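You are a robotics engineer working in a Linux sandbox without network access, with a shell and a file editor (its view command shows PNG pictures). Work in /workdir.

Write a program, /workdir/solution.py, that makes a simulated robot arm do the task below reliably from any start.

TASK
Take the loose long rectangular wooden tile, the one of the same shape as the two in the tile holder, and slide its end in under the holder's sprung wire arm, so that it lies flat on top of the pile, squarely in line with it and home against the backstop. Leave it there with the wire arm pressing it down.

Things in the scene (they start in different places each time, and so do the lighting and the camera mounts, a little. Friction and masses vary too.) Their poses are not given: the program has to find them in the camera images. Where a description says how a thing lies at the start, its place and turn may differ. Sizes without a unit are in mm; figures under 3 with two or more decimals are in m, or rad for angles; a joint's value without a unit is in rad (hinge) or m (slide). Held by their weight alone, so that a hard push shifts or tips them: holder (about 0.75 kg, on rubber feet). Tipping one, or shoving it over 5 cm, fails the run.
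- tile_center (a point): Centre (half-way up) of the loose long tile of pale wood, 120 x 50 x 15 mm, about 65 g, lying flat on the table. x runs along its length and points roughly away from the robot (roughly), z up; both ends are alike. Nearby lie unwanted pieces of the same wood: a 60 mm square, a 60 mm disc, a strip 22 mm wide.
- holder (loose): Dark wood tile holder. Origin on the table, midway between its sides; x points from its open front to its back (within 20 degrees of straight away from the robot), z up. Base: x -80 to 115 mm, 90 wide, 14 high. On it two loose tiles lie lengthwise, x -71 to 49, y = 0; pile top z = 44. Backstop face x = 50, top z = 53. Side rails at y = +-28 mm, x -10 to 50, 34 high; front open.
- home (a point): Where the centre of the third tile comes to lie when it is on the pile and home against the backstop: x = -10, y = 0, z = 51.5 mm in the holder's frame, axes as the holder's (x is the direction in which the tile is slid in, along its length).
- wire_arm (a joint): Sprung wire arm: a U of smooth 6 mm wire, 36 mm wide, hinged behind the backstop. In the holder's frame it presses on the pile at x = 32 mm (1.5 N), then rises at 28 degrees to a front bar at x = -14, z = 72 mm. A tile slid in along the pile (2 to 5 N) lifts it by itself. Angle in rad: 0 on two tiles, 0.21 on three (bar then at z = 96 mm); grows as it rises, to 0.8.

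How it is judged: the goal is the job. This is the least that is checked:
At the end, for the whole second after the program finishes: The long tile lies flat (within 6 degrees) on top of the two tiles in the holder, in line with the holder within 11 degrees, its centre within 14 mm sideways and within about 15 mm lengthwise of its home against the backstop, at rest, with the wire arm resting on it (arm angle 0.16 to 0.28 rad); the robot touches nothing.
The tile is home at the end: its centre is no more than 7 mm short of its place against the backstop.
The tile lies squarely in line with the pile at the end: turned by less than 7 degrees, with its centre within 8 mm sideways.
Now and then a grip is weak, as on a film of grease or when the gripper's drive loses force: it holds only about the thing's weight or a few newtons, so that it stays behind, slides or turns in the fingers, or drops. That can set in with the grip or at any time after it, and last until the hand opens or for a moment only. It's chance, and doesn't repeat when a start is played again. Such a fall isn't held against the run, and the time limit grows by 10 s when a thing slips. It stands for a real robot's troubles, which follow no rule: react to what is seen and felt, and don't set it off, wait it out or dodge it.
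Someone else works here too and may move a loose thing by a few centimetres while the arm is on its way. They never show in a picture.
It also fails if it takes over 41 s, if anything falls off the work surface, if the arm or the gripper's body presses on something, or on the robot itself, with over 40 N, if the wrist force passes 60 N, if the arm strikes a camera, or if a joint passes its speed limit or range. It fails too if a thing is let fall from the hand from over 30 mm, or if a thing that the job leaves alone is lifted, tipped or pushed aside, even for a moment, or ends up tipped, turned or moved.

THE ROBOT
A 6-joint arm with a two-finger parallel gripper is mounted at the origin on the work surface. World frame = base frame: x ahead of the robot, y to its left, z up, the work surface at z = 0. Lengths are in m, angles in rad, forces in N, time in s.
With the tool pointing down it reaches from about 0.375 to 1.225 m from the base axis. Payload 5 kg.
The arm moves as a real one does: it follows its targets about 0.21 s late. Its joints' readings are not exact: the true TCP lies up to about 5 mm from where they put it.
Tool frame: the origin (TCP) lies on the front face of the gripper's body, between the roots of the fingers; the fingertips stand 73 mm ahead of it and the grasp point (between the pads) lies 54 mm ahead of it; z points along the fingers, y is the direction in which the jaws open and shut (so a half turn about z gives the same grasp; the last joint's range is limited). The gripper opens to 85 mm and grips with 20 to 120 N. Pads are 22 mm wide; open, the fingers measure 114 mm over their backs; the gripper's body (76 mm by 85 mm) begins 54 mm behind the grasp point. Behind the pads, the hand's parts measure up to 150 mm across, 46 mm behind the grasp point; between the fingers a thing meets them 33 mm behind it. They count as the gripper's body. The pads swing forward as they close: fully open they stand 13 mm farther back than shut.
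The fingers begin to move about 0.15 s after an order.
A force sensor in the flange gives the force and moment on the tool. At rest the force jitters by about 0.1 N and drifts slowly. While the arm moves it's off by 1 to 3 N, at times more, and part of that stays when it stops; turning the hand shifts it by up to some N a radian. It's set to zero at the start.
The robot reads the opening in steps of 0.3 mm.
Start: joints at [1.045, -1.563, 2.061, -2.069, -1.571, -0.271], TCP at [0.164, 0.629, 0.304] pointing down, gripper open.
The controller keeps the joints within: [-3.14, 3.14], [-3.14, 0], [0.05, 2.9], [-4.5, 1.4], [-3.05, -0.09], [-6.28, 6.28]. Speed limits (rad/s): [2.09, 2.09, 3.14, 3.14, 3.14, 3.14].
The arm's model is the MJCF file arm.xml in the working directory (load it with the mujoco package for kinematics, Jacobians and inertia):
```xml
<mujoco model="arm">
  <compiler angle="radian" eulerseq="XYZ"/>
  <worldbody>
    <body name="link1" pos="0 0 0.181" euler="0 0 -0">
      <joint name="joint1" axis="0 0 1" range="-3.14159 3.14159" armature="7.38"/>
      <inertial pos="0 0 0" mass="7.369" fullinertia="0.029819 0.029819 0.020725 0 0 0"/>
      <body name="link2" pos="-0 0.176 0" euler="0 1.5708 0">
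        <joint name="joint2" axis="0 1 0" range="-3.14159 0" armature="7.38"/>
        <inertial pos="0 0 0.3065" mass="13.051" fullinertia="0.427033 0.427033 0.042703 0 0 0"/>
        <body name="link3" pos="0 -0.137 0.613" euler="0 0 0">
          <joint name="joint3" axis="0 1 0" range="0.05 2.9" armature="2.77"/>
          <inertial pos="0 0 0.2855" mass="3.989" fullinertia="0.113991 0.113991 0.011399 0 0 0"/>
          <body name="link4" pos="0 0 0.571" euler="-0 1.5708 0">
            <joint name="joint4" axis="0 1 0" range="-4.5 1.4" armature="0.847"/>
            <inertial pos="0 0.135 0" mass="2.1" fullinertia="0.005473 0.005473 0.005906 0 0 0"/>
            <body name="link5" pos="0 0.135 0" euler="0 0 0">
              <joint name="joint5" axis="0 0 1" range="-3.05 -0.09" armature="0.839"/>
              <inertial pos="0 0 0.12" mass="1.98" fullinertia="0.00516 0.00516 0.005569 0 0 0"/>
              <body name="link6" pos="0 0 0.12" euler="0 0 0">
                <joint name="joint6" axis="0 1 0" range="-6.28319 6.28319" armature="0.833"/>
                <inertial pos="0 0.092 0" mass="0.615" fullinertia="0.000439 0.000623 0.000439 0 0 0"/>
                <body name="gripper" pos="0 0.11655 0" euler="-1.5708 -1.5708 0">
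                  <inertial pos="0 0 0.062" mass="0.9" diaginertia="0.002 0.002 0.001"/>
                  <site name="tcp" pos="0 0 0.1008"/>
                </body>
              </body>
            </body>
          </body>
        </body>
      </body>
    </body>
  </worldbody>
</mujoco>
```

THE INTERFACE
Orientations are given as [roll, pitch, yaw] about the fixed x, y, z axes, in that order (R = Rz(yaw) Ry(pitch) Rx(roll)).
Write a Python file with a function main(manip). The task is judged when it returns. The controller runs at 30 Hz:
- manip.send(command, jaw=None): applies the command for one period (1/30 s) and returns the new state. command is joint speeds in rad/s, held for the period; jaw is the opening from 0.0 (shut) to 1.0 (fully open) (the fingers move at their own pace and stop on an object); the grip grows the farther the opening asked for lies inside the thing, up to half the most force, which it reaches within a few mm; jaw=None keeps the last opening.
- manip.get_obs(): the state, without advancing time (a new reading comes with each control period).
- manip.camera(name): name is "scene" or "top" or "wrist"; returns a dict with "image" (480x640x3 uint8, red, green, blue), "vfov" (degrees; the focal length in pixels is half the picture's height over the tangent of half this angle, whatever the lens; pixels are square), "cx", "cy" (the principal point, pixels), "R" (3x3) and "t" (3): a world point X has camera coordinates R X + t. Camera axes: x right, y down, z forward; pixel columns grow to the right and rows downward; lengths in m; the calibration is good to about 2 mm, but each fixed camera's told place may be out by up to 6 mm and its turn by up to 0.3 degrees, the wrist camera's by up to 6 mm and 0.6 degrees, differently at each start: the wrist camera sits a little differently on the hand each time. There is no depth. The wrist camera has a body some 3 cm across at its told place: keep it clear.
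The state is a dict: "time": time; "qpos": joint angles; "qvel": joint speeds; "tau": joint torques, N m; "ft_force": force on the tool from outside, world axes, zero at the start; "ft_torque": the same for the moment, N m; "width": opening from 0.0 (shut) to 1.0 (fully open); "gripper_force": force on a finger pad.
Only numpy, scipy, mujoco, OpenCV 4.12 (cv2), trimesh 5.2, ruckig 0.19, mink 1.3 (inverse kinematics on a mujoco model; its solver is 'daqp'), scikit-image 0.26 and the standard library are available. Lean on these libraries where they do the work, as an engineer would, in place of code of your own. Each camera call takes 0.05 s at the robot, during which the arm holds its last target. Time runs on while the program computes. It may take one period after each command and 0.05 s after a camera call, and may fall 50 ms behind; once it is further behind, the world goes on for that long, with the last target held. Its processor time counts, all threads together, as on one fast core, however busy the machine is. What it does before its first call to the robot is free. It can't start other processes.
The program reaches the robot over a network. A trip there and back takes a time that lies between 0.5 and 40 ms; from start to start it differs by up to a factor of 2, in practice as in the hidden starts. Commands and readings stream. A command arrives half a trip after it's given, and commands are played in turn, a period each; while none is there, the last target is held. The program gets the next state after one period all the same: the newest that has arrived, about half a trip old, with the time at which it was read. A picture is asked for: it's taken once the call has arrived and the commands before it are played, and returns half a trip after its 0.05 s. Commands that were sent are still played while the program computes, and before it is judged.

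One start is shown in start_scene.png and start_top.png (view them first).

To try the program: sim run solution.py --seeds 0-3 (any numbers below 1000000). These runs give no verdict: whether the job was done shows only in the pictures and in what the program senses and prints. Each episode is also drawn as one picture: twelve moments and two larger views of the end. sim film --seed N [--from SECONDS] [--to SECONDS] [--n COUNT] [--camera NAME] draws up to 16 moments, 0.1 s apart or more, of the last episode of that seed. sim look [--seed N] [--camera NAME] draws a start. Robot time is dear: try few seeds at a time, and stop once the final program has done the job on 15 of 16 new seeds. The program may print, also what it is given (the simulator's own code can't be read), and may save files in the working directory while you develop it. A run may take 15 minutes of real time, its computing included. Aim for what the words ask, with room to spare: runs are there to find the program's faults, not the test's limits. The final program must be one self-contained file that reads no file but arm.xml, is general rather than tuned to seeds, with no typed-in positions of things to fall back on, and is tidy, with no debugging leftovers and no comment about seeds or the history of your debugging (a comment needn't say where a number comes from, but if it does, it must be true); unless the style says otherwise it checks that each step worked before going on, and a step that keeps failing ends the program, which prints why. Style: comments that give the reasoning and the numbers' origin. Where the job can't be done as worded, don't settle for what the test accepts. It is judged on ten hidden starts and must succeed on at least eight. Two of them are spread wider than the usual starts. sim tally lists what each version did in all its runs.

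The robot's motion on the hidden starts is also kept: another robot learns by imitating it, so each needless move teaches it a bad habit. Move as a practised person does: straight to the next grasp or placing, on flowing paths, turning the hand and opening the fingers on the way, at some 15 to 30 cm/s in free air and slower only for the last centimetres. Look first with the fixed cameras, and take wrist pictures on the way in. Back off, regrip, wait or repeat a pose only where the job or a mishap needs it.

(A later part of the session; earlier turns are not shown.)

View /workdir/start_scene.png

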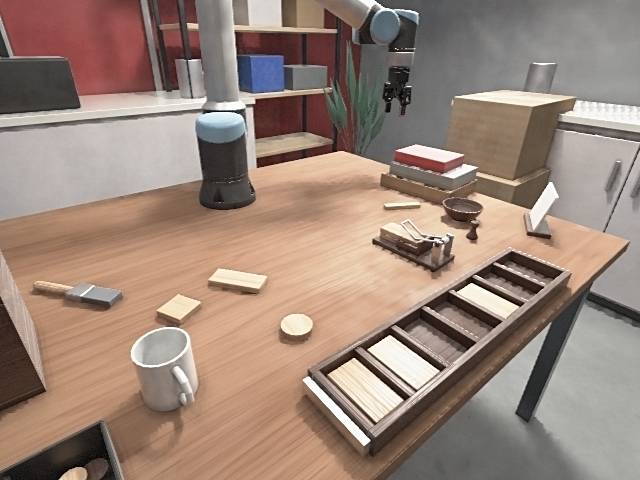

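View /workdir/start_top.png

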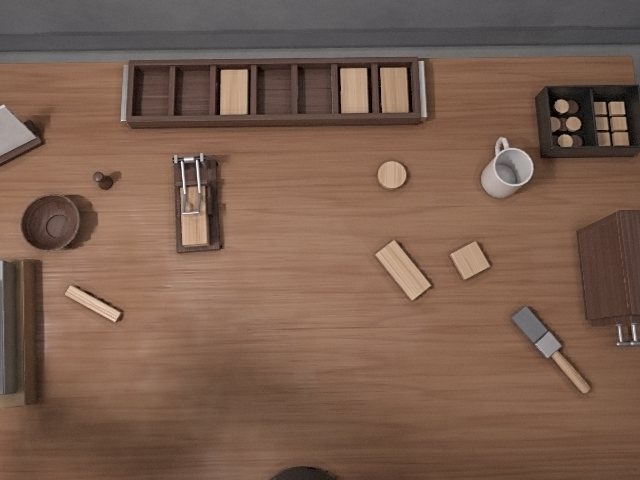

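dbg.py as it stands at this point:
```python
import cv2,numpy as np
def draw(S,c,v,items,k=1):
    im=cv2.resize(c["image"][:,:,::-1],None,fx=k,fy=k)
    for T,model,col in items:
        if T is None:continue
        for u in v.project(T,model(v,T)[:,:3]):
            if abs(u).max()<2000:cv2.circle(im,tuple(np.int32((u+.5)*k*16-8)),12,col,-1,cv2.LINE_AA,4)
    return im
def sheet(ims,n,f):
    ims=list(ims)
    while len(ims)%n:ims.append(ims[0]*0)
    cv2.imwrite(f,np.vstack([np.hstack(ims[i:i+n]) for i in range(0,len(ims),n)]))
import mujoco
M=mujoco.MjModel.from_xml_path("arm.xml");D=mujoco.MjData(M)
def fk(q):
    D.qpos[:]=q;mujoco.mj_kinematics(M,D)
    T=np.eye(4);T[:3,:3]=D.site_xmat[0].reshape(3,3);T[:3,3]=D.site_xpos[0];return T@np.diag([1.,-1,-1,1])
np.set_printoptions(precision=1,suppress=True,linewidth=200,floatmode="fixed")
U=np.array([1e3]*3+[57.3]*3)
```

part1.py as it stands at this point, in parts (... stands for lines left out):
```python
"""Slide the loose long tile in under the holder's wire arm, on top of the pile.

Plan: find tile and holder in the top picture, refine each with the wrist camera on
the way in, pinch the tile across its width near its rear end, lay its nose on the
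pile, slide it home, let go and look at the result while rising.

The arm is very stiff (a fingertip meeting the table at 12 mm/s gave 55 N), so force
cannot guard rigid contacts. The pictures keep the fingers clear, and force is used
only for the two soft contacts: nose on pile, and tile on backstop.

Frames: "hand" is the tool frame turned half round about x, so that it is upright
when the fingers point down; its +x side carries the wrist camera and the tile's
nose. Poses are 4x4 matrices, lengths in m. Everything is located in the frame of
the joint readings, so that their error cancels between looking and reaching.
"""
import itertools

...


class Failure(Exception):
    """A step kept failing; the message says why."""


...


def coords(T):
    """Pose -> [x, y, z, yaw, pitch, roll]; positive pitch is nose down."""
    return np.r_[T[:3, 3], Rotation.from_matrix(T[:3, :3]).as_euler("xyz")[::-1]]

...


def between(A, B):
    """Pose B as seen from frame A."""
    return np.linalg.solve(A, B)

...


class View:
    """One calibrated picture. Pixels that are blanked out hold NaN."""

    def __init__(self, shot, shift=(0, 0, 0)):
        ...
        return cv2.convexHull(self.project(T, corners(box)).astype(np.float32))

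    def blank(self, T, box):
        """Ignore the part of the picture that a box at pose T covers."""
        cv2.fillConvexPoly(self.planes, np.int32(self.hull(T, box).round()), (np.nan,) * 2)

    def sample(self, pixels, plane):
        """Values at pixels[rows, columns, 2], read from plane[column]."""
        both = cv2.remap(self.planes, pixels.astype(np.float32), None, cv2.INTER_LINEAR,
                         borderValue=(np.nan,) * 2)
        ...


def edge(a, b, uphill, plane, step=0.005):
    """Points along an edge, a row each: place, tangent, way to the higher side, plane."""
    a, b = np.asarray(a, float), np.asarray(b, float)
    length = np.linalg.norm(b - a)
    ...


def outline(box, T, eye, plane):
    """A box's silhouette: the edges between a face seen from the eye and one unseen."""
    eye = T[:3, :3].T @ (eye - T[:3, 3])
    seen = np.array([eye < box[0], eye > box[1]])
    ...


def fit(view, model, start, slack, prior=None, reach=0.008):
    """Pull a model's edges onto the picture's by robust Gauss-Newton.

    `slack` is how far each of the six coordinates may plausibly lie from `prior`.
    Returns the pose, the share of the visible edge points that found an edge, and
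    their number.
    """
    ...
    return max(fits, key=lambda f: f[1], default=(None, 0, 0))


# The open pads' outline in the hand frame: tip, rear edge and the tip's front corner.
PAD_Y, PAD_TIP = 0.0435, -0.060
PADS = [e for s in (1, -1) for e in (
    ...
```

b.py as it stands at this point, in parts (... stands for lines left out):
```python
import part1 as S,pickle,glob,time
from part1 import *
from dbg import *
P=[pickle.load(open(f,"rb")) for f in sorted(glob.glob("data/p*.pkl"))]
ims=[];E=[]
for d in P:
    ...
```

```bash
cd /workdir; cat > solution.py <<'E'
"""Slide the loose long tile in under the holder's wire arm, on top of the pile.

Plan: find tile and holder in the top picture, refine each with the wrist camera on
the way in, pinch the tile across its width near its rear end, lay its nose on the
pile, slide it home, let go and look at the result while rising.

The arm is very stiff (a fingertip meeting the table at 12 mm/s gave 55 N), so force
cannot guard rigid contacts. The pictures keep the fingers clear, and force is used
for the two soft contacts: nose on pile, and tile on backstop.

Frames: "hand" is the tool frame turned half round about x, so that it is upright
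when the fingers point down; its +x side carries the wrist camera and the tile's
nose. Poses are 4x4 matrices, lengths in m. Everything is located in the frame of
the joint readings, so that their error cancels between looking and reaching.
"""
import collections
import copy
import itertools

import cv2
import mujoco
import numpy as np
from scipy.spatial.transform import Rotation

cv2.setNumThreads(1)
DT = 1 / 30
DEG = np.pi / 180

# Sizes from the task description. Boxes are (low corner, high corner).
TILE = np.array([[-0.060, -0.025, -0.0075], [0.060, 0.025, 0.0075]])
BASE = np.array([[-0.080, -0.045, 0.0], [0.115, 0.045, 0.014]])
PILE = np.array([[-0.071, -0.025, 0.014], [0.049, 0.025, 0.044]])
HOME = np.array([-0.010, 0.0, 0.0515])
BACKSTOP_X = 0.050
PILE_TOP = PILE[1, 2]
HALF_LENGTH, HALF_WIDTH, HALF_THICK = TILE[1]
JAW_SPAN = 0.085


class Failure(Exception):
    """A step kept failing; the message says why."""


class Mishap(Exception):
    """A step went wrong in a way that a new grasp can put right."""


def pose(position=(0, 0, 0), yaw=0.0, pitch=0.0, roll=0.0):
    T = np.eye(4)
    T[:3, :3] = Rotation.from_euler("xyz", [roll, pitch, yaw]).as_matrix()
    T[:3, 3] = position
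    return T


def coords(T):
    """Pose -> [x, y, z, yaw, pitch, roll]; positive pitch is nose down."""
    return np.r_[T[:3, 3], Rotation.from_matrix(T[:3, :3]).as_euler("xyz")[::-1]]


def from_coords(c):
    return pose(c[:3], *c[3:])


def between(A, B):
    """Pose B as seen from frame A."""
    return np.linalg.solve(A, B)


def level(T, z):
    """Pose T laid flat at height z."""
    return pose((T[0, 3], T[1, 3], z), coords(T)[3])


def apply(T, points):
    return points @ T[:3, :3].T + T[:3, 3]


def grid(*axes):
    return np.stack(np.meshgrid(*axes, indexing="ij"), -1).reshape(-1, len(axes))


def corners(box):
    return grid(*box.T)


def span(half, step):
    n = round(half / step)
    return step * np.arange(-n, n + 1)


# ---------------------------------------------------------------- pictures

# Two mixes of log R, G, B, each scaled so that a fair edge is a step of about 1.
# PALE is mostly log(G*G/(R*B)): the tiles are yellower than the table, in shadow and
# glare alike. LIGHT adds brightness to saturation: both are low on holder and fingers.
PALE, LIGHT = 0, 1
MIX = np.array([[-1.0, 2.05, -1.0], [1.5, 0.0, -0.8]]) / [[0.05], [0.4]]
LOG = np.log(np.arange(256, dtype=np.float32) + 8)

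# A fitted pose, the share of its visible edge points that found an edge, and their number.
Fit = collections.namedtuple("Fit", "pose share count")
NO_FIT = Fit(None, 0.0, 0)


def camera_pose(shot):
    T = np.eye(4)
    T[:3, :3], T[:3, 3] = shot["R"], shot["t"]
    return np.linalg.inv(T)


class View:
    """One calibrated picture. Pixels that are blanked out hold NaN."""

    def __init__(self, shot, shift=(0, 0, 0)):
        f = 240 / np.tan(shot["vfov"] * DEG / 2)
        K = np.array([[f, 0, shot["cx"]], [0, f, shot["cy"]], [0, 0, 1]])
        camera = pose(shift) @ camera_pose(shot)
        self.focal, self.eye, self.P = f, camera[:3, 3], K @ np.linalg.inv(camera)[:3]
        self.planes = cv2.GaussianBlur(cv2.transform(cv2.LUT(shot["image"], LOG), MIX), (5, 5), 0.9)

    def within(self, frame):
        """The same picture, taking poses in `frame` instead of the world's."""
        view = copy.copy(self)
        view.P, view.eye = self.P @ frame, apply(np.linalg.inv(frame), self.eye)
        return view

    def project(self, T, points):
        M = self.P @ T
        u = points @ M[:, :3].T + M[:, 3]
        return u[..., :2] / np.maximum(u[..., 2:], 0.01)

    def hull(self, T, box):
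        return cv2.convexHull(self.project(T, corners(box)).astype(np.float32))

    def blank(self, T, box):
        """Ignore the part of the picture that a box at pose T covers."""
        cv2.fillConvexPoly(self.planes, np.int32(self.hull(T, box).round()), (np.nan,) * 2)

    def sample(self, pixels, plane):
        """Values at pixels[rows, columns, 2], read from plane[column]."""
        both = cv2.remap(self.planes, pixels.astype(np.float32), None, cv2.INTER_LINEAR,
                         borderValue=(np.nan,) * 2)
        return np.where(plane == PALE, both[..., PALE], both[..., LIGHT])

    def above_table(self, pixels, plane):
        """Like sample, less the table's value: the table fills most of a picture."""
        return self.sample(pixels, plane) - np.nanmedian(self.planes[::8, ::8, plane])

    def clutter(self, places):
        """For each row of world points, the share that does not look like bare table."""
        pixels = self.project(np.eye(4), places)
        pale, light = self.above_table(pixels, PALE), self.above_table(pixels, LIGHT)
        return ((pale > 0.5) | (light < -0.9)).mean(1)


def edge(a, b, uphill, plane, step=0.005):
    """Points along an edge, a row each: place, tangent, way to the higher side, plane."""
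    a, b = np.asarray(a, float), np.asarray(b, float)
    length = np.linalg.norm(b - a)
    n = max(1, round(length / step))
    places = a + (b - a) * ((np.arange(n) + 0.5) / n)[:, None]
    return np.c_[places, np.tile(np.r_[(b - a) / length, uphill, plane], (n, 1))]


def outline(box, T, eye, plane, step=0.005):
    """A box's silhouette: the edges between a face seen from the eye and one unseen."""
    eye = apply(np.linalg.inv(T), eye)
    seen = np.array([eye < box[0], eye > box[1]])
    rows = []
    for k, si, sj in itertools.product(range(3), (0, 1), (0, 1)):
        i, j = (k + 1) % 3, (k + 2) % 3
        if seen[si, i] != seen[sj, j]:
            ends, out = box.copy(), np.zeros(3)
            ends[:, i], ends[:, j] = box[si, i], box[sj, j]
            out[i], out[j] = 2 * si - 1, 2 * sj - 1
            rows.append(edge(*ends, -out if plane == PALE else out, plane, step))
    return np.vstack(rows)


def tile_edges(view, T):
    return outline(TILE, T, view.eye, PALE)


def noseless_edges(view, T):
    """For a tile over the pile, where its nose is pale on pale."""
    edges = tile_edges(view, T)
    return edges[edges[:, 0] < HALF_LENGTH - 0.001]


def holder_edges(view, T):
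    base = outline(BASE, T, view.eye, LIGHT, 0.003)
    hull = view.hull(T, PILE + [[-0.002], [0.002]])
    base = base[[cv2.pointPolygonTest(hull, tuple(u), False) < 0
                 for u in view.project(T, base[:, :3])]]
    pile = outline(PILE, T, view.eye, PALE)
    # Beyond x = -18 mm wire and rails break up the pile's outline.
    return np.vstack([base, pile[pile[:, 0] < -0.018]])


def find_edges(view, T, edges, reach):
    """For each edge point, the best step in the picture within `reach` across it.

    Returns its pixel, the edge's normal and the step's height (NaN where hidden).
    """
    u = view.project(T, edges[:, :3])
    along = view.project(T, edges[:, :3] + 1e-3 * edges[:, 3:6]) - u
    along /= np.linalg.norm(along, axis=1, keepdims=True) + 1e-9
    normal = along[:, ::-1] * [1, -1]
    uphill = view.project(T, edges[:, :3] + 1e-3 * edges[:, 6:9]) - u
    normal *= np.sign((normal * uphill).sum(1, keepdims=True))
    n = max(3, round(reach * view.focal / np.linalg.norm(view.eye - T[:3, 3])))
    across = u + np.arange(-n - 2, n + 3)[:, None, None] * normal
    profile = sum(view.sample(across + s * along, edges[:, 9]) for s in (-2, 0, 2)) / 3
    steps = (profile[4:] + profile[3:-1] - profile[1:-3] - profile[:-4]) / 1.4
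    hidden = np.isnan(steps[n - 1:n + 2]).any(0)
    steps = np.nan_to_num(steps)
    nearness = 1 - 0.4 * np.linspace(-1, 1, 2 * n + 1)[:, None] ** 2
    best = np.clip(np.argmax(steps * nearness, 0), 1, 2 * n - 1)
    lo, mid, hi = (steps[best + d, np.arange(len(u))] for d in (-1, 0, 1))
    offset = best - n + np.clip((hi - lo) / np.maximum(4 * mid - 2 * lo - 2 * hi, 1e-6), -1, 1)
    return u + offset[:, None] * normal, normal, np.where(hidden, np.nan, mid)


def fit(view, model, start, slack, prior=None, reach=0.008):
    """Pull a model's edges onto the picture's by robust Gauss-Newton.

    `slack` is how far each of the six coordinates may plausibly lie from `prior`.
    """
    c = coords(start)
    c0 = c.copy() if prior is None else coords(prior)
    stiffness = np.diag(1 / np.square(slack))
    edges = model(view, start)
    for r in (reach, reach / 2, reach / 4):
        target, normal, height = find_edges(view, from_coords(c), edges, r)
        trust = np.clip(np.nan_to_num(height) / 0.4 - 0.3, 0, 1)

        def miss(at):
            return ((view.project(from_coords(at), edges[:, :3]) - target) * normal).sum(1)

        e = miss(c)
        J = np.stack([(miss(c + d) - e) / 1e-4 for d in 1e-4 * np.eye(6)], 1)
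        move = np.zeros(6)
        for scale in np.geomspace(max(1.0, np.abs(e).mean()), 0.8, 5):
            # Neighbouring points err together, so each counts as 2 px of noise.
            w = trust / (1 + ((e + J @ move) / scale) ** 2) / 2 ** 2
            move = -np.linalg.solve(J.T * w @ J + stiffness, J.T * w @ e + stiffness @ (c - c0))
        c += move
    good = int(((np.abs(e + J @ move) < 1.5) & (trust > 0.4)).sum())
    return Fit(from_coords(c), good / max(1, np.isfinite(height).sum()), good)


def best_fit(fits):
    """The best supported of some fits; a few matching points do not make a thing."""
    return max((f for f in fits if f.count >= 25), key=lambda f: f.share, default=NO_FIT)


def probes(edges, inner, outer):
    """Point pairs astride edges, for a coarse search: higher points, lower, plane, edge."""
    rows = np.vstack(edges)
    which = np.repeat(np.arange(len(edges)), [len(e) for e in edges])
    high, low = np.where(rows[:, 9:] == PALE, [inner, outer], [outer, inner]).T[..., None]
    return rows[:, :3] + high * rows[:, 6:9], rows[:, :3] - low * rows[:, 6:9], rows[:, 9], which


def rectangle(x0, x1, y, z, plane):
    """The near end, the two sides and the far end of a level rectangle."""
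    s = 1 if plane == PALE else -1
    return [edge((x0, -y, z), (x0, y, z), (s, 0, 0), plane, 0.012),
            edge((x0, y, z), (x1, y, z), (0, -s, 0), plane, 0.02),
            edge((x0, -y, z), (x1, -y, z), (0, s, 0), plane, 0.02),
            edge((x1, -y, z), (x1, y, z), (-s, 0, 0), plane, 0.012)]


# The outer probes stand farther off, to clear the side faces that a slanting view shows.
TILE_RIM = rectangle(-HALF_LENGTH, HALF_LENGTH, HALF_WIDTH, 0, PALE)
TILE_PROBES = probes(TILE_RIM, 0.003, 0.008)
NOSELESS_PROBES = probes(TILE_RIM[:3], 0.002, 0.006)
HOLDER_PROBES = probes(rectangle(-0.080, 0.100, 0.045, 0.012, LIGHT)[:3]
                       + rectangle(-0.071, -0.015, 0.025, 0.040, PALE)[:3], 0.004, 0.007)


def search(view, pairs, places, turns, count=1):
    """The best few poses, 3 cm or more apart, out of all `pose(place) @ turn`."""
    high, low, plane, which = pairs
    points, planes = np.vstack([high, low]), np.r_[plane, plane]
    share = np.float32((which[:, None] == np.unique(which)) / np.bincount(which))
    origin = np.float32(places @ view.P[:, :3].T + view.P[:, 3]).T[..., None]
    scores = []
    for turn in turns:
        u, v, w = origin + np.float32(view.P[:, :3] @ apply(turn, points).T)[:, None]
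        values = view.sample(cv2.merge([u / w, v / w]), planes)
        step = np.nan_to_num(values[:, :len(high)] - values[:, len(high):])
        # The soft cap keeps one strong edge from outvoting the rest, and the weakest
        # edge counts as much as the mean, so that part of a thing will not do.
        by_edge = np.tanh(step) @ share
        scores.append(by_edge.mean(1) + by_edge.min(1))
    best_turn, scores = np.argmax(scores, 0), np.max(scores, 0)
    found = []
    while len(found) < count and scores.max() > -np.inf:
        i = np.argmax(scores)
        found.append(pose(places[i]) @ turns[best_turn[i]])
        scores[np.linalg.norm(places - places[i], axis=1) < 0.03] = -np.inf
    return found


def search_near(view, pairs, T):
    """Search as far round T as someone may have moved the thing."""
    c = coords(T)
    places = c[:3] + grid(span(0.055, 0.005), span(0.055, 0.005), [0])
    return search(view, pairs, places, [pose((0, 0, 0), c[3] + a, *c[4:])
                                        for a in span(24 * DEG, 6 * DEG)])[0]


def survey(view, pairs, z, turns, count):
    """Search the table within reach, at the places that look like pale wood."""
    xs, ys = np.arange(0.2, 0.9, 0.005), span(0.6, 0.005)
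    places = grid(xs, ys, [z]).reshape(len(xs), len(ys), 3)
    pale = np.uint8(view.above_table(view.project(np.eye(4), places), PALE) > 0.35)
    places = places[cv2.erode(pale, np.ones((4, 4))) > 0]
    return search(view, pairs, places, turns, count) if len(places) else []


# Slack of a thing lying flat. A fixed camera cannot tell its height. To the wrist camera
# the table may seem some mm off and a little tilted (joint readings, camera mount).
FIXED_SLACK = [1, 1, 1e-4, 1, 1e-4, 1e-4]
FLAT_SLACK = [0.02, 0.02, 0.003, 0.2, 0.7 * DEG, 0.5 * DEG]
LEANING_SLACK = [0.02, 0.02, 0.01, 0.2, 10 * DEG, 8 * DEG]


def survey_holder(view):
    # Turn about a point on the pile's bare end, which is sure to be pale. The holder
    # points within 20 degrees of straight away; allow twice that.
    anchor = np.array([-0.045, 0, PILE_TOP])
    turns = [pose(yaw=a) @ pose(-anchor) for a in span(42 * DEG, 6 * DEG)]
    return best_fit(fit(view, holder_edges, T, FIXED_SLACK)
                    for T in survey(view, HOLDER_PROBES, PILE_TOP, turns, 3))


def tile_candidates(view, holder):
    """Flat poses that might be the loose tile. The pile has the same shape: leave it out."""
    turns = [pose(yaw=a) for a in np.arange(-90, 90, 7.5) * DEG]
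    pile = apply(holder, PILE.mean(0))[:2]
    return [T for T in survey(view, TILE_PROBES, HALF_THICK, turns, 8)
            if np.linalg.norm(T[:2, 3] - pile) > 0.05]


def survey_tile(view, holder):
    ring = probes(TILE_RIM, 0, 0.013)[1]
    fits = []
    for T in tile_candidates(view, holder):
        found = fit(view, tile_edges, T, FIXED_SLACK)
        # The blocks in the tray are of similar size, but have dark wood all round.
        boxed_in = np.mean(view.above_table(view.project(T, ring)[None], LIGHT) < -0.7) > 0.5
        fits.append(found._replace(share=found.share - 0.2 * boxed_in))
    return best_fit(fits)


def survey_fallen_tile(view, holder):
    """A fallen tile lies flat or leans on something: try both, from a wrist picture."""
    fits = []
    for T in tile_candidates(view, holder)[:4]:
        for pitch, roll in DEG * np.array([(0, 0), (10, 0), (-10, 0), (25, 0), (-25, 0),
                                           (0, 18), (0, -18)]):
            start = pose((0, 0, 0), coords(T)[3], pitch, roll)
            # Keep it on the same line of sight, with its lowest corner on the table.
            z, sight = -apply(start, corners(TILE))[:, 2].min(), T[:3, 3] - view.eye
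            start[:3, 3] = view.eye + sight * (z - view.eye[2]) / sight[2]
            found = fit(view, tile_edges, start, LEANING_SLACK, reach=0.012)
            if abs(apply(found.pose, corners(TILE))[:, 2].min()) < 0.016:
                fits.append(fit(view, tile_edges, found.pose, LEANING_SLACK, reach=0.004))
    return best_fit(fits)


# The open pads' outline in the hand frame: tip, rear edge and the tip's front corner.
# The tips stand 73 - 13 mm from the TCP; the half gap is as measured in wrist pictures.
PAD_Y, PAD_Z = 0.0435, -0.060
PADS = [e for s in (1, -1) for e in (
    edge((0.008, s * PAD_Y, PAD_Z), (-0.008, s * PAD_Y, PAD_Z), (0, -s, -1), LIGHT, 0.002),
    edge((-0.011, s * PAD_Y, PAD_Z + 0.004), (-0.011, s * PAD_Y, PAD_Z + 0.018),
         (-1, -s, 0), LIGHT, 0.002),
    edge((0.011, s * (PAD_Y + 0.001), PAD_Z), (0.011, s * (PAD_Y + 0.005), PAD_Z),
         (1, 0, -1), LIGHT, 0.001))]


def mount_error(view):
    """How far the wrist camera sits from its told place, from where it sees the open
    fingers. `view` is in the hand frame. Zero if they cannot be made out."""
    places = grid(span(0.009, 0.001), span(0.009, 0.001), span(0.009, 0.003))
    start = search(view, probes(PADS, 0.001, 0.001), places, [np.eye(4)])[0]
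    found = fit(view, lambda *_: np.vstack(PADS), start,
                [0.01, 0.01, 0.01, 0.4 * DEG, 1e-4, 1e-4], np.eye(4), reach=0.002)
    return -found.pose[:3, 3] if found.share > 0.4 else np.zeros(3)


# ---------------------------------------------------------------- motion

SPEED = 0.28       # m/s, cruising in free air
RAMP = 0.6         # s to reach it
LAG = 0.21         # s by which the arm follows its target
SHUTTER = 0.06     # s for which a picture holds the target: 0.05 s and a trip
JOINT_SPEED = 0.8 * np.array([2.09, 2.09, 3.14, 3.14, 3.14, 3.14])
FLIP = np.diag([1.0, -1.0, -1.0, 1.0])
ALL, HEIGHT, SIDEWAYS = np.ones(6), np.eye(6)[2], 1 - np.eye(6)[2]

Move = collections.namedtuple("Move", "start duration ramp delta bow")


def progress(move, clock):
    """0 to 1 along a move: cosine speed ramps with a steady stretch between them."""
    def covered(t):
        t = max(t, 0.0)
        if t > move.ramp:
            return t - move.ramp / 2
        return (t - move.ramp / np.pi * np.sin(np.pi * t / move.ramp)) / 2

    t, cruise = clock - move.start, move.duration - move.ramp
    return (covered(t) - covered(t - cruise)) / cruise


class Arm:
    """The hand's target is a sum of smooth moves. They may overlap, which rounds corners
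    and lets a correction from a picture blend in without a stop."""

    def __init__(self, manip):
        self.manip = manip
        self.model = mujoco.MjModel.from_xml_path("arm.xml")
        self.data = mujoco.MjData(self.model)
        self.state = manip.get_obs()
        self.joints = np.array(self.state["qpos"], float)
        self.origin = coords(self.hand)
        self.moves, self.clock, self.owed, self.jaw = [], 0.0, 0.0, 1.0
        self.forces = collections.deque([self.state["ft_force"]], maxlen=15)

    def forward(self, joints):
        self.data.qpos[:] = joints
        mujoco.mj_kinematics(self.model, self.data)
        T = np.eye(4)
        T[:3, :3], T[:3, 3] = self.data.site_xmat[0].reshape(3, 3), self.data.site_xpos[0]
        return T @ FLIP

    def inverse(self, T):
        """Newton steps from the last joint target, which is at most 2 cm away."""
        joints, J = self.joints.copy(), np.zeros((6, 6))
        for _ in range(2):
            now = self.forward(joints)
            mujoco.mj_comPos(self.model, self.data)
            mujoco.mj_jacSite(self.model, self.data, J[:3], J[3:], 0)
            turn = Rotation.from_matrix(T[:3, :3] @ now[:3, :3].T).as_rotvec()
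            joints += np.linalg.solve(J, np.r_[T[:3, 3] - now[:3, 3], turn])
        return np.clip(joints, self.model.jnt_range[:, 0] + 0.02, self.model.jnt_range[:, 1] - 0.02)

    @property
    def hand(self):
        return self.forward(self.state["qpos"])

    @property
    def opening(self):
        return self.state["width"] * JAW_SPAN

    @property
    def jolt(self):
        """The force against that of the last half second; the sensor's zero wanders by N."""
        return np.mean(list(self.forces)[-2:], 0) - np.median(self.forces, 0)

    @property
    def goal(self):
        return self.origin + sum(m.delta for m in self.moves)

    @property
    def finish(self):
        return max([self.clock] + [m.start + m.duration for m in self.moves])

    def target(self):
        c = self.origin.copy()
        for move in self.moves:
            s = progress(move, self.clock)
            c += s * move.delta + 4 * s * (1 - s) * move.bow
        return c

    def move(self, goal, duration, axes=ALL, start=None, ramp=RAMP, bow=0.0):
        """Add a move that brings the chosen axes to `goal`; returns when it will end."""
        start = self.clock if start is None else max(start, self.clock)
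        self.moves.append(Move(start, duration, min(ramp, duration / 2),
                               (goal - self.goal) * axes, bow))
        return start + duration

    def travel(self, goal, start=None):
        """Go sideways and turn at cruising speed, straight but for keeping off the base."""
        way, middle = goal - self.goal, (goal + self.goal)[:2] / 2
        wanted = min(0.43, (np.hypot(*goal[:2]) + np.hypot(*self.goal[:2])) / 2)
        bow = np.r_[middle * max(0.0, wanted / np.hypot(*middle) - 1), np.zeros(4)]
        cruise = max(np.hypot(*way[:2]) / SPEED, np.abs(way[3:]).max() / 1.2, 0.3)
        return self.move(goal, cruise + min(RAMP, cruise), SIDEWAYS, start, bow=bow)

    def stop(self, at=None):
        """Drop all moves and hold the present target, or the coordinates `at`."""
        self.origin, self.moves = self.target() if at is None else at, []

    def tick(self, ahead=0.0):
        self.clock += DT + ahead + self.owed
        self.owed = 0.0
        speeds = (self.inverse(from_coords(self.target())) - self.joints) / DT
        speeds /= max(1.0, np.abs(speeds / JOINT_SPEED).max())
        self.joints += speeds * DT
        self.state = self.manip.send(speeds, self.jaw)
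        self.forces.append(self.state["ft_force"])

    def run(self, until, done=lambda: False):
        """Play the moves up to a time on their clock; True if `done` cut that short."""
        while self.clock < until - 1e-6:
            self.tick()
            if done():
                return True
        return False

    def picture(self, name):
        """The target stands still during a picture. Half of that is made up before and
        half after, so that the arm's lag smooths the pause away."""
        self.tick(SHUTTER / 2)
        self.owed = SHUTTER / 2
        return self.manip.camera(name)


# ---------------------------------------------------------------- the job

# The tile's pose in the hand. Held 35 mm behind its centre, the fingers end 20 mm short
# of the wire's front bar and the nose stays in the wrist picture. Gripping 50 mm, the
# tips stand about 70 mm from the TCP, which leaves them 4 mm above the tile's underside.
GRASP = pose((0.035, 0, -0.067))
PINCH = np.array([0, 0, -0.065])    # middle of the pads' contact, about which it can swing
JAW_OPEN = 0.068 / JAW_SPAN         # 9 mm spare each side, and little to foul neighbours
JAW_SHUT = 0.038 / JAW_SPAN         # far enough inside the tile for the full 60 N
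HOVER = 0.055                       # above the grasp, where the whole tile is in view
CARRY_Z = 0.120                     # a tile swung nose down still clears the flat pieces
LOOKOUT_Z = 0.25                    # TCP height for finding a fallen tile
ENTRY_X = -0.048                    # the nose lands here: 23 mm on the pile, well short of the bar
# Slid in slightly nose down, only the nose touches the pile. That contact is soft, since
# the tile can swing in the pads, and it keeps the wire's force on the holder's feet.
NOSE_DOWN = 3 * DEG
ATTEMPTS = 5


class Job:
    def __init__(self, manip):
        self.arm = Arm(manip)
        self.overview = View(manip.camera("top"))
        shot = manip.camera("wrist")
        self.mount = between(self.arm.hand, camera_pose(shot))
        self.mount_error = mount_error(View(shot).within(self.arm.hand))

        holder = survey_holder(self.overview)
        if holder.share < 0.45:
            raise Failure("the holder is not to be seen in the top picture")
        tile = survey_tile(self.overview, holder.pose)
        if tile.share < 0.6:
            raise Failure("the loose tile is not to be seen in the top picture")
        self.holder = holder.pose
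        self.lying = "flat"          # or "leaning", or "on pile"
        self.tile = self.nose_away(tile.pose)
        self.free_spot = self.tile   # where it lay is sure to have room for it
        self.held = GRASP            # the tile's pose in the hand, as last seen

    # ---- looking

    def look(self):
        """A wrist picture with the hand blanked out, and the hand's pose at that moment."""
        shot = self.arm.picture("wrist")
        hand = camera_pose(shot) @ np.linalg.inv(self.mount)
        view = View(shot, hand[:3, :3] @ self.mount_error)
        gap = self.arm.opening / 2
        view.blank(hand, np.array([[-0.1, -0.08, -0.003], [0.015, 0.08, 0.003]]))
        for side in (1, -1):
            view.blank(hand, np.array([[-0.05, side * gap, -0.071], [0.013, side * 0.08, -0.01]]))
        return view, hand

    def nose_away(self, tile):
        """Both ends are alike: the nose is the one that points the way the holder does."""
        return tile if tile[:3, 0] @ self.holder[:3, 0] >= 0 else tile @ pose(yaw=np.pi)

    def see_tile(self, view):
        """Update the pose of the tile where it lies; False if it cannot be made out."""
        if self.lying == "on pile":
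            found = self.fit_on_pile(view)
        else:
            flat = self.lying == "flat"
            start = search_near(view, TILE_PROBES, self.tile)
            found = fit(view, tile_edges, start, FLAT_SLACK if flat else LEANING_SLACK,
                        level(start, HALF_THICK) if flat else None)
        # Both long sides and an end make 58 points; the other pieces match far fewer.
        seen = found.share > 0.55 and found.count >= (42 if self.lying == "flat" else 28)
        if seen:
            self.tile = level(found.pose, found.pose[2, 3]) if self.lying != "leaning" else found.pose
        return seen

    def fit_on_pile(self, view):
        """The tile on the pile, from its rear end and sides, however far it is from home."""
        view = view.within(self.holder)
        places = HOME + grid(np.arange(-0.075, 0.006, 0.003), span(0.015, 0.003), [0.005])
        start = search(view, NOSELESS_PROBES, places,
                       [pose(yaw=a) for a in span(12 * DEG, 3 * DEG)])[0]
        found = fit(view, noseless_edges, level(start, HOME[2]),
                    [0.02, 0.02, 0.001, 0.2, 0.3 * DEG, 0.3 * DEG], reach=0.005)
        # The pile's own top tile would fit too, but 15 mm lower.
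        if abs(found.pose[2, 3] - HOME[2]) > 0.006:
            return NO_FIT
        return found._replace(pose=self.holder @ found.pose)

    def see_holder(self, view, tile, wide=False):
        """Update the holder's pose from the parts that show beside the tile."""
        view.blank(tile, TILE + [[-0.001], [0.001]])
        starts = [self.holder] + ([search_near(view, HOLDER_PROBES, self.holder)] if wide else [])
        fits = [fit(view, holder_edges, T, FLAT_SLACK if wide else [0.004, 0.004, 0.001, 0.03,
                                                                    0.5 * DEG, 0.3 * DEG])
                for T in starts]
        found = max(fits, key=lambda f: f.count)
        seen = found.share > 0.55 and found.count >= 18
        if seen:
            self.holder = level(found.pose, found.pose[2, 3])
        return seen

    def see_held(self, view, hand, over_pile=False):
        """The tile's pose in the hand, or None if it is not to be seen there."""
        view = view.within(hand)
        model = noseless_edges if over_pile else tile_edges
        found = fit(view, model, self.held,
                    [0.003, 0.002, 0.001, 2 * DEG, 2 * DEG, 0.3 * DEG], reach=0.004)
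        if found.share < 0.65:
            # Between the pads it can only swing about the pinch and slide.
            places = PINCH + grid(span(0.02, 0.004), [0], np.arange(-0.014, 0.003, 0.004))
            turns = [pose(pitch=a) @ pose(-PINCH) @ GRASP for a in np.arange(-12, 100, 6) * DEG]
            start = search(view, NOSELESS_PROBES if over_pile else TILE_PROBES, places, turns)[0]
            swung = fit(view, model, start, [0.01, 0.002, 0.004, 2 * DEG, 10 * DEG, DEG])
            if swung.share > found.share + 0.1:
                found = swung
        return found.pose if found.share > 0.4 else None

    # ---- steps

    def grasp_coords(self):
        hand = self.tile @ np.linalg.inv(GRASP)
        # Beside a leaning tile the lower fingertip could otherwise reach the table.
        tips = apply(hand, grid([-0.011, 0.011], [-0.042, 0.042], [-0.067]))
        hand[2, 3] += max(0.0, 0.001 - tips[:, 2].min())
        return coords(hand)

    def reach(self):
        """Bring the open fingers down round the tile, steering by wrist pictures."""
        arm = self.arm
        above = self.grasp_coords() + HOVER * HEIGHT
        arrival = arm.travel(above)
        sinking = 0.6 + abs(arm.goal[2] - above[2]) / 0.15
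        arrival = max(arrival, arm.move(above, sinking, HEIGHT, arrival + 0.1 - sinking) - 0.1)
        arm.jaw = JAW_OPEN

        def steer(duration):
            """Look and blend in the change; returns its size, None without a sighting."""
            before = self.grasp_coords()
            if not self.see_tile(self.look()[0]):
                return None
            change = self.grasp_coords() - before
            size = np.linalg.norm(change[:3]) + 0.03 * abs(change[3])
            arm.move(arm.goal + change, duration + size / 0.1)
            return size

        if arrival - arm.clock > 1.0:
            arm.run(arrival - 0.75)
            steer(0.6)
        arm.run(arrival - 0.3)
        for _ in range(4):
            size = steer(0.4)
            if size is None or size > 0.012:
                arm.run(arm.finish + (LAG if size is None else -0.2))
                continue
            # Check once more on the way down, while the tips are well above the tile.
            landing = arm.move(self.grasp_coords(), 1.0, HEIGHT, arrival - 0.25)
            arm.run(landing - 0.65)
            size = steer(0.35)
            if size is not None and size < 0.006:
                break
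            arm.stop()
            arm.run(arm.move(self.grasp_coords() + HOVER * HEIGHT, 0.7))
        else:
            raise Mishap("the wrist camera cannot make out the tile")
        if arm.run(arm.finish + 0.1, lambda: arm.jolt[2] > 10):
            arm.stop(coords(arm.hand) + 0.005 * HEIGHT)
            raise Mishap("a finger met something on the way down")

    def grip(self):
        """Close on the tile, and note how it sits in the hand."""
        arm = self.arm
        # The pads swing forward as they close; closing gradually keeps them from
        # slamming the tile onto the table.
        for arm.jaw in np.linspace(JAW_OPEN, JAW_SHUT, 12):
            arm.tick()
        arm.run(arm.clock + 0.4, lambda: arm.state["gripper_force"] > 45)
        view, hand = self.look()
        if abs(arm.opening - 2 * HALF_WIDTH) > 0.005:
            raise Mishap("the fingers did not close on the tile")
        self.held = between(hand, self.tile)
        found = fit(view.within(hand), noseless_edges if self.lying == "on pile" else tile_edges,
                    self.held, [0.003, 0.005, 0.001, 3 * DEG, 0.5 * DEG, 0.3 * DEG], reach=0.005)
        if found.share > 0.5:
            self.held = found.pose

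    def hand_at(self, nose_x, nose_z):
        """Hand coordinates that put the nose's lower edge at this place in the holder."""
        tile = pose((nose_x, 0, nose_z), pitch=NOSE_DOWN) @ pose((-HALF_LENGTH, 0, HALF_THICK))
        return coords(self.holder @ tile @ np.linalg.inv(self.held))

    def nose(self):
        """The nose's lower edge, in the holder's frame."""
        tile = between(self.holder, self.arm.hand @ self.held)
        return apply(tile, np.array([HALF_LENGTH, 0, -HALF_THICK]))

    def dropped(self):
        return self.arm.opening < 2 * HALF_WIDTH - 0.006

    def check_hold(self, swing_allowed):
        """Look at the tile in the hand. Follow a small slip; after a big one, lay it down."""
        view, hand = self.look()
        if self.dropped():
            raise Mishap("the tile fell from the fingers")
        nose = self.nose()
        over_pile = abs(nose[1]) < 0.06 and nose[0] > PILE[0, 0] - 0.015
        seen = self.see_held(view, hand, over_pile)
        if seen is None or abs(coords(seen)[4]) > swing_allowed or abs(seen[0, 3] - GRASP[0, 3]) > 0.012:
            # Out of the camera's sight yet still between the fingers, it hangs straight down.
            self.lay_down(pose(PINCH, pitch=80 * DEG) @ pose(-PINCH) @ GRASP if seen is None else seen)
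            raise Mishap("the tile slipped in the fingers")
        # Height and pitch were seen best on the table; keep them unless they truly changed.
        change = coords(seen) - coords(self.held)
        if abs(change[4]) < 4 * DEG:
            change[[2, 4, 5]] = 0
        self.held = from_coords(coords(self.held) + change)
        return view, hand @ seen

    def carry(self):
        """Lift the tile and take it over in one arch, to end just above the pile."""
        arm = self.arm
        start = arm.clock
        arm.move(arm.goal + (CARRY_Z - self.tile[2, 3]) * HEIGHT, 1.1)
        # A grip too weak to lift it leaves the nose on the table; see that before moving off.
        arm.run(start + 0.5, self.dropped)
        self.check_hold(6 * DEG)
        arrival = max(arm.travel(self.hand_at(ENTRY_X, 0)), start + 1.5)

        def watch(until):
            """Run on, then check the grip and steer by the holder if it is in view."""
            arm.run(until, self.dropped)
            view, tile = self.check_hold(15 * DEG)
            seen = abs(self.nose()[1]) < 0.17 and self.see_holder(view, tile, wide=True)
            entry = self.hand_at(ENTRY_X, 0)
            size = np.hypot(*(entry - arm.goal)[:2])
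            arm.move(entry, 0.45 + size / 0.1, SIDEWAYS)
            return seen

        for ahead in np.arange(0.4, arrival - arm.clock - 0.3, 0.5)[::-1]:
            seen = watch(arrival - ahead)
        for _ in range(3):
            if seen:
                break
            seen = watch(arm.finish) or self.resurvey_holder()
        else:
            raise Failure("the holder has gone from view")
        landing = arm.move(self.hand_at(ENTRY_X, PILE_TOP + 0.006), 1.0, HEIGHT, arm.finish - 0.5)
        watch(landing - 0.4)
        return landing

    def resurvey_holder(self):
        """Look for the holder in a new top picture; the wrist camera has to confirm it."""
        found = survey_holder(View(self.arm.picture("top")))
        if found.share > 0.45:
            self.holder = found.pose
            self.arm.travel(self.hand_at(ENTRY_X, 0))
        return False

    def touch_down(self, landing):
        """Sink the last millimetres until the nose is felt on the pile."""
        arm = self.arm
        # The pictures give the height to about 2 mm; go 3 mm beyond.
        end = arm.move(self.hand_at(ENTRY_X, PILE_TOP - 0.003), 0.7, HEIGHT,
                       max(landing, arm.finish - 0.2) - 0.3, ramp=0.2)
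        if arm.run(end + LAG, lambda: self.dropped()
                   or (self.nose()[2] < PILE_TOP + 0.005 and arm.jolt[2] > 1.3)):
            arm.stop(np.where(HEIGHT, coords(arm.hand) - 0.001, arm.goal))

    def slide(self):
        """Slide the tile along the pile, under the wire, until the backstop is felt."""
        arm = self.arm
        slow_from, beyond = BACKSTOP_X - 0.014, 0.006
        brisk = max(slow_from - self.nose()[0], 0.0)
        handover = arm.move(self.hand_at(BACKSTOP_X + beyond - 0.020, 0),
                            0.5 + brisk / 0.07, SIDEWAYS, ramp=0.5)
        end = arm.move(self.hand_at(BACKSTOP_X + beyond, 0), 1.6, SIDEWAYS, handover - 0.45, ramp=0.3)
        pushes = []

        def felt():
            # The moment about the wrist shows the push with less noise than the force
            # does: about 0.27 N m per N. Past the wire's bend the push falls to under
            # 2 N, and on the backstop it rises again until the holder slides.
            if self.nose()[0] > BACKSTOP_X - 0.020:
                pushes.append(arm.state["ft_torque"] @ self.holder[:3, 1])
            return (self.nose()[0] > BACKSTOP_X - 0.005 and pushes[-1] > min(pushes) + 0.3)

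        def done():
            if self.dropped() or np.linalg.norm(arm.jolt) > 15:
                raise Mishap("the tile was lost or jammed on the way in")
            return felt()

        # Look before the wire is met and while it lifts: its 2 to 5 N can shift the
        # holder, or push a weakly held tile back through the fingers.
        for mark in (-0.025, 0.010, 0.030):
            if self.nose()[0] > mark:
                continue
            arm.run(end, lambda: done() or self.nose()[0] > mark)
            view, hand = self.look()
            seen = self.see_held(view, hand, over_pile=True)
            if seen is not None and seen[0, 3] < self.held[0, 3] - 0.006:
                arm.stop()
                return
            self.see_holder(view, hand @ self.held)
            arm.move(self.hand_at(BACKSTOP_X + beyond, 0), 0.5, SIDEWAYS)
        if arm.run(arm.finish + LAG, done):
            # The reading is a little old: stay where the hand will have got to.
            arm.stop(coords(arm.hand @ pose((0.0007, 0, 0))))

    def let_go(self):
        arm = self.arm
        arm.jaw = JAW_OPEN
        arm.run(arm.clock + 0.6, lambda: arm.opening > 2 * HALF_WIDTH + 0.004)

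    def inspect(self):
        """Rise clear and check the tile against the holder, with room to the task's limits."""
        arm = self.arm
        arm.run(arm.move(arm.goal + (HOVER + 0.015) * HEIGHT, 0.9) - 0.1)
        view, _ = self.look()
        self.lying = "on pile"
        for _ in range(2):
            # Each hides part of the other, so fit them in turn on copies of the picture.
            if not self.see_tile(view):
                raise Mishap("the tile is not on the pile")
            spare = copy.deepcopy(view)
            self.see_holder(spare, self.tile)
        x, y, _, yaw = coords(between(self.holder, self.tile))[:4]
        report = (f"{(HOME[0] - x) * 1e3:.1f} mm short of the backstop, "
                  f"{y * 1e3:.1f} mm sideways, turned {yaw / DEG:.1f} degrees")
        return HOME[0] - x < 0.004 and abs(y) < 0.005 and abs(yaw) < 4 * DEG, report

    # ---- mishaps

    def nearest_free_spot(self):
        """The nearest bare patch of table that takes the tile and the fingers."""
        here = coords(self.arm.hand @ GRASP)
        spots = here[:3] * [1, 1, 0] + grid(span(0.2, 0.02), span(0.2, 0.02), [0])
        patch = apply(pose(yaw=here[3]), grid(span(0.11, 0.01), span(0.08, 0.01), [0]))
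        radius = np.linalg.norm(spots, axis=1)
        free = ((self.overview.clutter(spots[:, None] + patch) < 0.01) & (radius > 0.45)
                & (radius < 0.7) & (np.linalg.norm(spots - self.holder[:3, 3], axis=1) > 0.17))
        choices = [pose(p + [0, 0, HALF_THICK], here[3]) for p in spots[free]] + [self.free_spot]
        return min(choices, key=lambda T: np.linalg.norm(T[:2, 3] - here[:2]))

    def lay_down(self, held):
        """Lay a tile that hangs nose down on the table: nose first, then back and down."""
        arm = self.arm
        arm.stop()
        pinch = apply(np.linalg.inv(held), PINCH)
        hang = -apply(held, corners(TILE))[:, 2].min()
        # Drawing back a little more than the swing asks for drags the nose, which helps
        # the tile to turn flat instead of propping the hand up.
        draw = (HALF_LENGTH - pinch[0]) * (1 - np.cos(coords(held)[4])) * 1.15
        flat_z = HALF_THICK + max(pinch[2], 0.0) - PINCH[2] + 0.005
        if arm.hand[2, 3] - hang < 0.012 and np.hypot(*(arm.hand - self.tile)[:2, 3]) < 0.07:
            end = coords(level(arm.hand, flat_z) @ pose((-draw, 0, 0)))
        else:
            last = level(self.nearest_free_spot() @ np.linalg.inv(GRASP), flat_z)
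            first = coords(level(last @ pose((draw, 0, 0)), hang + 0.006))
            clear = max(arm.goal[2], first[2] + 0.03, CARRY_Z - GRASP[2, 3]) * HEIGHT
            risen = arm.move(clear, 0.3 + 8 * (clear[2] - arm.goal[2]), HEIGHT)
            arrival = arm.travel(first, risen - 0.3)
            arm.run(arm.move(first, 0.4 + 6 * (clear[2] - first[2]), HEIGHT, arrival - 0.3) - 0.2,
                    self.dropped)
            end = coords(last)
        if not self.dropped():
            duration = 0.7 + 6 * draw
            arm.move(end, duration, SIDEWAYS)
            arm.move(end, duration, HEIGHT, arm.clock + 3 * draw)
            if arm.run(arm.finish + LAG, lambda: np.linalg.norm(arm.jolt) > 12):
                arm.stop(coords(arm.hand) + 0.001 * HEIGHT)

    def find_again(self):
        """Open, rise and find the tile wherever it has come to lie."""
        arm = self.arm
        arm.stop()
        self.let_go()
        # Step back as well: the camera sees more ahead of the fingers than behind them.
        lookout = coords(level(arm.hand, LOOKOUT_Z) @ pose((-0.03, 0, 0)))
        risen = arm.move(lookout, 0.6 + 4 * abs(LOOKOUT_Z - arm.goal[2]), HEIGHT)
        arm.move(lookout, 0.6, SIDEWAYS, risen - 0.6)
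        for _ in range(3):
            arm.run(arm.finish + 0.1)
            view, _ = self.look()
            found, lying = survey_fallen_tile(view, self.holder), "leaning"
            on_pile = self.fit_on_pile(view)
            if found.share < 0.8 and on_pile.share > 0.7 and on_pile.count >= 35:
                found, lying = on_pile, "on pile"
            if found.share > 0.65 and found.count >= 35:
                break
            found = survey_tile(View(arm.picture("top")), self.holder)
            if found.share > 0.65:
                arm.travel(coords(level(self.nose_away(found.pose) @ np.linalg.inv(GRASP), LOOKOUT_Z)))
            else:
                # The arm itself may hide it from the top camera: swing it aside.
                arm.travel(coords(pose(yaw=0.35) @ from_coords(arm.goal)))
        else:
            raise Failure("the tile was lost, or lies in a way that cannot be grasped")
        self.tile = self.nose_away(found.pose)
        if lying == "leaning" and self.tile[2, 2] > np.cos(5 * DEG) and self.tile[2, 3] < 0.013:
            lying, self.tile = "flat", level(self.tile, HALF_THICK)
        self.lying = lying
        if lying != "on pile":
            self.tile = self.roomier_end(view, self.tile)

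    def roomier_end(self, view, tile):
        """Take the tile by its other end if something lies where the fingers would land."""
        tips = grid(span(0.014, 0.004), [-0.046, -0.040, -0.034, 0.034, 0.040, 0.046], [0])
        ends = [tile, tile @ pose(yaw=np.pi)]
        near, far = view.clutter(np.array([apply(T, tips - [GRASP[0, 3], 0, 0]) for T in ends]))
        return ends[int(near > far + 0.1)]

    # ---- the whole

    def run(self):
        for _ in range(ATTEMPTS):
            try:
                self.reach()
                self.grip()
                if self.lying != "on pile":
                    self.touch_down(self.carry())
                self.slide()
                self.let_go()
                home, report = self.inspect()
                if home:
                    self.arm.run(self.arm.finish + LAG)
                    return f"The tile is home: {report}."
                trouble = f"the tile lies {report}"
                print(f"Trying again: {trouble}.")
            except Mishap as mishap:
                trouble = str(mishap)
                print(f"Trying again: {trouble}.")
                self.find_again()
        raise Failure(f"after {ATTEMPTS} attempts, {trouble}")


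def main(manip):
    try:
        print(Job(manip).run())
    except Failure as failure:
        print(f"Giving up: {failure}.")
E
cat > dev.py <<'E'
# development harness: logs pictures, states and fits around solution.py
import sys,pickle,os,traceback,json;sys.path.insert(0,"/workdir")
import numpy as np, solution as S
U=np.array([1e3]*3+[57.3]*3)
np.set_printoptions(precision=1,suppress=True,linewidth=200,floatmode="fixed")
CFG=json.load(open("/workdir/cfg.json")) if os.path.exists("/workdir/cfg.json") else {}
class M:
    def __init__(s,m):s.m=m;s.L=[];s.I=[];s.job=None;s.stage={};s.weak=None;s.used=False
    def get_obs(s):return s.m.get_obs()
    def send(s,c,jaw=None):
        t=s.m.get_obs()["time"];w=s.weak
        if w and not s.used and w["stage"] in s.stage and t>s.stage[w["stage"]]+w["after"]:
            if jaw>.7 or t>s.stage[w["stage"]]+w["after"]+w["dur"]:s.used=True
            else:jaw=w["mm"]/85
        o=s.m.send(c,jaw);s.L.append((o,np.array(c),jaw));return o
    def camera(s,n):
        c=s.m.camera(n);s.I.append([n,c,s.m.get_obs()["time"],[]]);return c
def main(m):
    w=M(m);out=[]
    key=int(abs(m.camera("top")["t"]).sum()*1e6)%100000
    w.weak=CFG.get(str(key),CFG.get("all"))
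    fit0=S.fit
    def fit(view,model,*a,**k):
        f=fit0(view,model,*a,**k);w.I[-1][3].append((view.project(f.pose,model(view,f.pose)[:,:3]),model.__name__,f.share,f.count));return f
    S.fit=fit
    def wrap(name):
        f=getattr(S.Job,name)
        def g(self,*a,**k):
            w.job=self;t=m.get_obs()["time"];w.stage.setdefault(name,t)
            if name[:3]!="see":out.append(f"{t:.2f} {name} nose {self.nose()*1e3}")
            r=f(self,*a,**k);fs=[(round(x[2],2),x[3]) for x in w.I[-1][3][-2:]]
            if name=="see_tile":out.append(f"{t:.2f}   #{len(w.I)-1} tile {r} {S.coords(self.tile)*U} {fs[-1][0]} {fs[-1][1]}")
            if name=="see_holder":out.append(f"{t:.2f}   #{len(w.I)-1} holder {r} {S.coords(self.holder)*U} {fs[-1][0]} {fs[-1][1]}")
            if name=="see_held":out.append(f"{t:.2f}   #{len(w.I)-1} held {None if r is None else S.coords(r)*U} {fs[-1][0]} {fs[-1][1]}")
            if name=="grip":out.append(f"      held {S.coords(self.held)*U} {fs[-1][0]}")
            if name=="find_again":out.append(f"      {self.lying} {S.coords(self.tile)*U}")
            return r
        setattr(S.Job,name,g)
    for n in "reach grip carry touch_down slide let_go inspect lay_down find_again see_tile see_holder see_held".split():wrap(n)
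    try:S.main(w)
    except Exception:print(traceback.format_exc())
    finally:
        print("key",key,"mount",w.job and w.job.mount_error*1e3)
        open(f"/workdir/data/k{key}.txt","w").write("\n".join(out)+"\n")
        pickle.dump((w.L,w.I),open(f"/workdir/data/k{key}.pkl","wb"))
E
cat > show.py <<'E'
import sys,pickle,cv2,numpy as np
from dbg import sheet
L,I=pickle.load(open(f"data/k{sys.argv[1]}.pkl","rb"))
idx=[int(a) for a in sys.argv[2:]] or range(2,len(I))
ims=[]
for i in idx:
    n,c,t,F=I[i];im=c["image"][:,:,::-1].copy()
    if len(F)>6:F=[max(F,key=lambda f:f[2]*(f[3]>25))]
    for u,name,s,k in F:
        for p in u:
            if abs(p).max()<2000:cv2.circle(im,tuple(np.int32(p*16)),18,(0,255,0) if "holder" in name else (255,0,0),-1,cv2.LINE_AA,4)
    cv2.putText(im,f"{i} {t:.2f}",(5,20),0,.7,(0,255,255),2);ims.append(cv2.resize(im,None,fx=.75,fy=.75,interpolation=cv2.INTER_AREA))
sheet(ims,4,"m.png")
E
cat > b.py <<'E'
import pickle,glob,time
from solution import *
from dbg import *
for f in sorted(glob.glob("data/p*.pkl")):
    d=pickle.load(open(f,"rb"));t=time.time();v=View(d["top"]);h=survey_holder(v);a=survey_tile(v,h.pose)
    e=mount_error(View(d["wrist"]).within(fk(d["obs"]["qpos"])))
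    print("%.2f"%(time.time()-t),coords(h[0])*U,"%.2f"%h[1],coords(a[0])*U,"%.2f"%a[1],e*1e3)
E
python b.py && sim run dev.py --seeds 3 && cat data/k*.txt
```

```text
0.35 [542.8 311.9  -0.0  17.6   0.0  -0.0] 0.94 [ 385.1 -236.2    7.5    1.3    0.0    0.0] 1.00 [ 4.7 -4.5 -0.0]
0.39 [563.3  85.9   0.0   2.8  -0.0  -0.0] 0.68 [ 553.9 -229.6    7.5   40.5    0.0   -0.0] 1.00 [ 1.9 -0.3 -1.8]
0.20 [540.6  11.1   0.0 -16.5   0.0  -0.0] 0.83 [ 542.3 -353.9    7.5    9.4    0.0    0.0] 1.00 [6.5 0.5 1.8]
0.25 [530.3  62.8   0.0 -19.8   0.0  -0.0] 0.84 [ 586.2 -149.9    7.5  -27.4    0.0    0.0] 1.00 [ 4.1  1.3 -1.0]
0.27 [645.5 138.3   0.0  -9.3   0.0  -0.0] 0.90 [ 586.0 -165.1    7.5   29.0    0.0    0.0] 1.00 [-1.8  0.8  4.2]
0.28 [609.0  94.1   0.0  -4.9   0.0  -0.0] 0.91 [ 553.6 -197.0    7.5    2.4    0.0   -0.0] 0.99 [ 2.5  1.2 -3.2]
0.23 [622.3 108.9   0.0 -17.0  -0.0  -0.0] 0.91 [ 450.0 -381.6    7.5  -30.6    0.0    0.0] 0.96 [ 0.0 -0.5  5.7]
0.29 [594.6 241.6   0.0 -11.4  -0.0   0.0] 0.87 [485.8 -78.7   7.5  -7.3   0.0   0.0] 1.00 [ 1.1 -2.2 -0.5]
0.28 [562.0 223.5   0.0  11.4  -0.0   0.0] 0.86 [ 420.1 -148.5    7.5    4.7    0.0    0.0] 0.97 [ 3.5 -2.5 -0.3]
0.21 [582.7 129.0   0.0  10.8  -0.0  -0.0] 0.84 [ 566.3 -248.7    7.5   21.4    0.0   -0.0] 1.00 [ 0.7  1.7 -0.3]
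seed 3: ran (14.74 s, 0.11 s of it while the program computed)
  peaks (forces smoothed over 0.04 s; joint_speed as a share of its limit): {'wrist_N': 12.92, 'joint_speed': 0.34}; upsets: ['tile was moved 25 mm at 3.3 s']
  printed:
    The tile is home: 0.8 mm short of the backstop, 0.6 mm sideways, turned 0.1 degrees.
    key 5246 mount [ 1.9 -0.3 -1.8]
seed 3 drawn, picture: /workdir/pics/film_13_3.png
1 run
0.27 reach nose [-343.7  652.7  229.5]
3.62   #2 tile False [ 553.9 -229.7    7.5   40.6    0.0   -0.0] 0.66 27
4.08   #3 tile True [ 544.8 -201.4    8.8   41.3    0.0    0.0] 1.0 68
4.66   #4 tile True [ 544.9 -201.6    8.4   41.3    0.0    0.0] 1.0 68
5.08   #5 tile True [ 545.0 -201.5    8.3   41.3    0.0    0.0] 1.0 68
5.74 grip nose [  14.8 -248.9    2.4]
      held [ 35.2  -0.1 -68.0  -0.0   0.2   0.1] 1.0
6.27 carry nose [  15.5 -249.2    0.1]
6.85   #7 held [ 35.3  -0.1 -68.2   0.1   0.6   0.0] 1.0 48
7.27   #8 held [ 35.3  -0.0 -68.5   0.1   0.7   0.0] 1.0 48
7.76   #9 held [ 35.3   0.0 -68.6   0.1   0.7   0.0] 1.0 48
7.76   #9 holder False [563.1  85.9   0.0   2.8  -0.0  -0.0] 0.47 27
8.24   #10 held [ 35.4   0.1 -68.4   0.2   0.4   0.0] 0.84 32
8.24   #10 holder True [566.1  93.1  -2.0   3.8   0.0   0.0] 0.69 50
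8.93   #11 held [ 35.7  -0.1 -68.2  -0.1   0.3   0.0] 1.0 38
8.93   #11 holder False [566.1  93.1  -2.0   3.8   0.0   0.0] 0.29 11
8.93 touch_down nose [-47.6  -1.4  83.2]
9.46 slide nose [-47.9  -0.1  46.0]
10.35   #12 held [ 35.4  -0.1 -67.5  -0.1  -0.8   0.1] 0.97 37
10.35   #12 holder False [566.1  93.1  -2.0   3.8   0.0   0.0] 0.36 22
10.83   #13 held [ 35.3  -0.2 -67.3  -0.1  -1.1   0.1] 0.97 37
10.83   #13 holder True [566.6  92.3  -2.7   3.6   0.0   0.0] 0.68 57
11.16   #14 held [ 35.6  -0.1 -67.2  -0.2  -1.2   0.0] 0.87 33
11.16   #14 holder True [566.6  92.3  -3.0   3.6   0.0   0.0] 0.75 63
12.09 let_go nose [52.2 -0.0 46.1]
12.32 inspect nose [53.1 -0.0 46.1]
13.21   #15 tile True [557.5  91.3  49.3   3.3   0.0   0.0] 0.6 35
13.21   #15 holder True [567.8  92.6  -3.7   3.6   0.0   0.0] 0.64 78
13.21   #15 tile True [557.0  92.5  48.6   3.8   0.0   0.0] 0.59 34
13.21   #15 holder True [567.8  92.7  -4.0   3.7   0.0   0.0] 0.65 78
```

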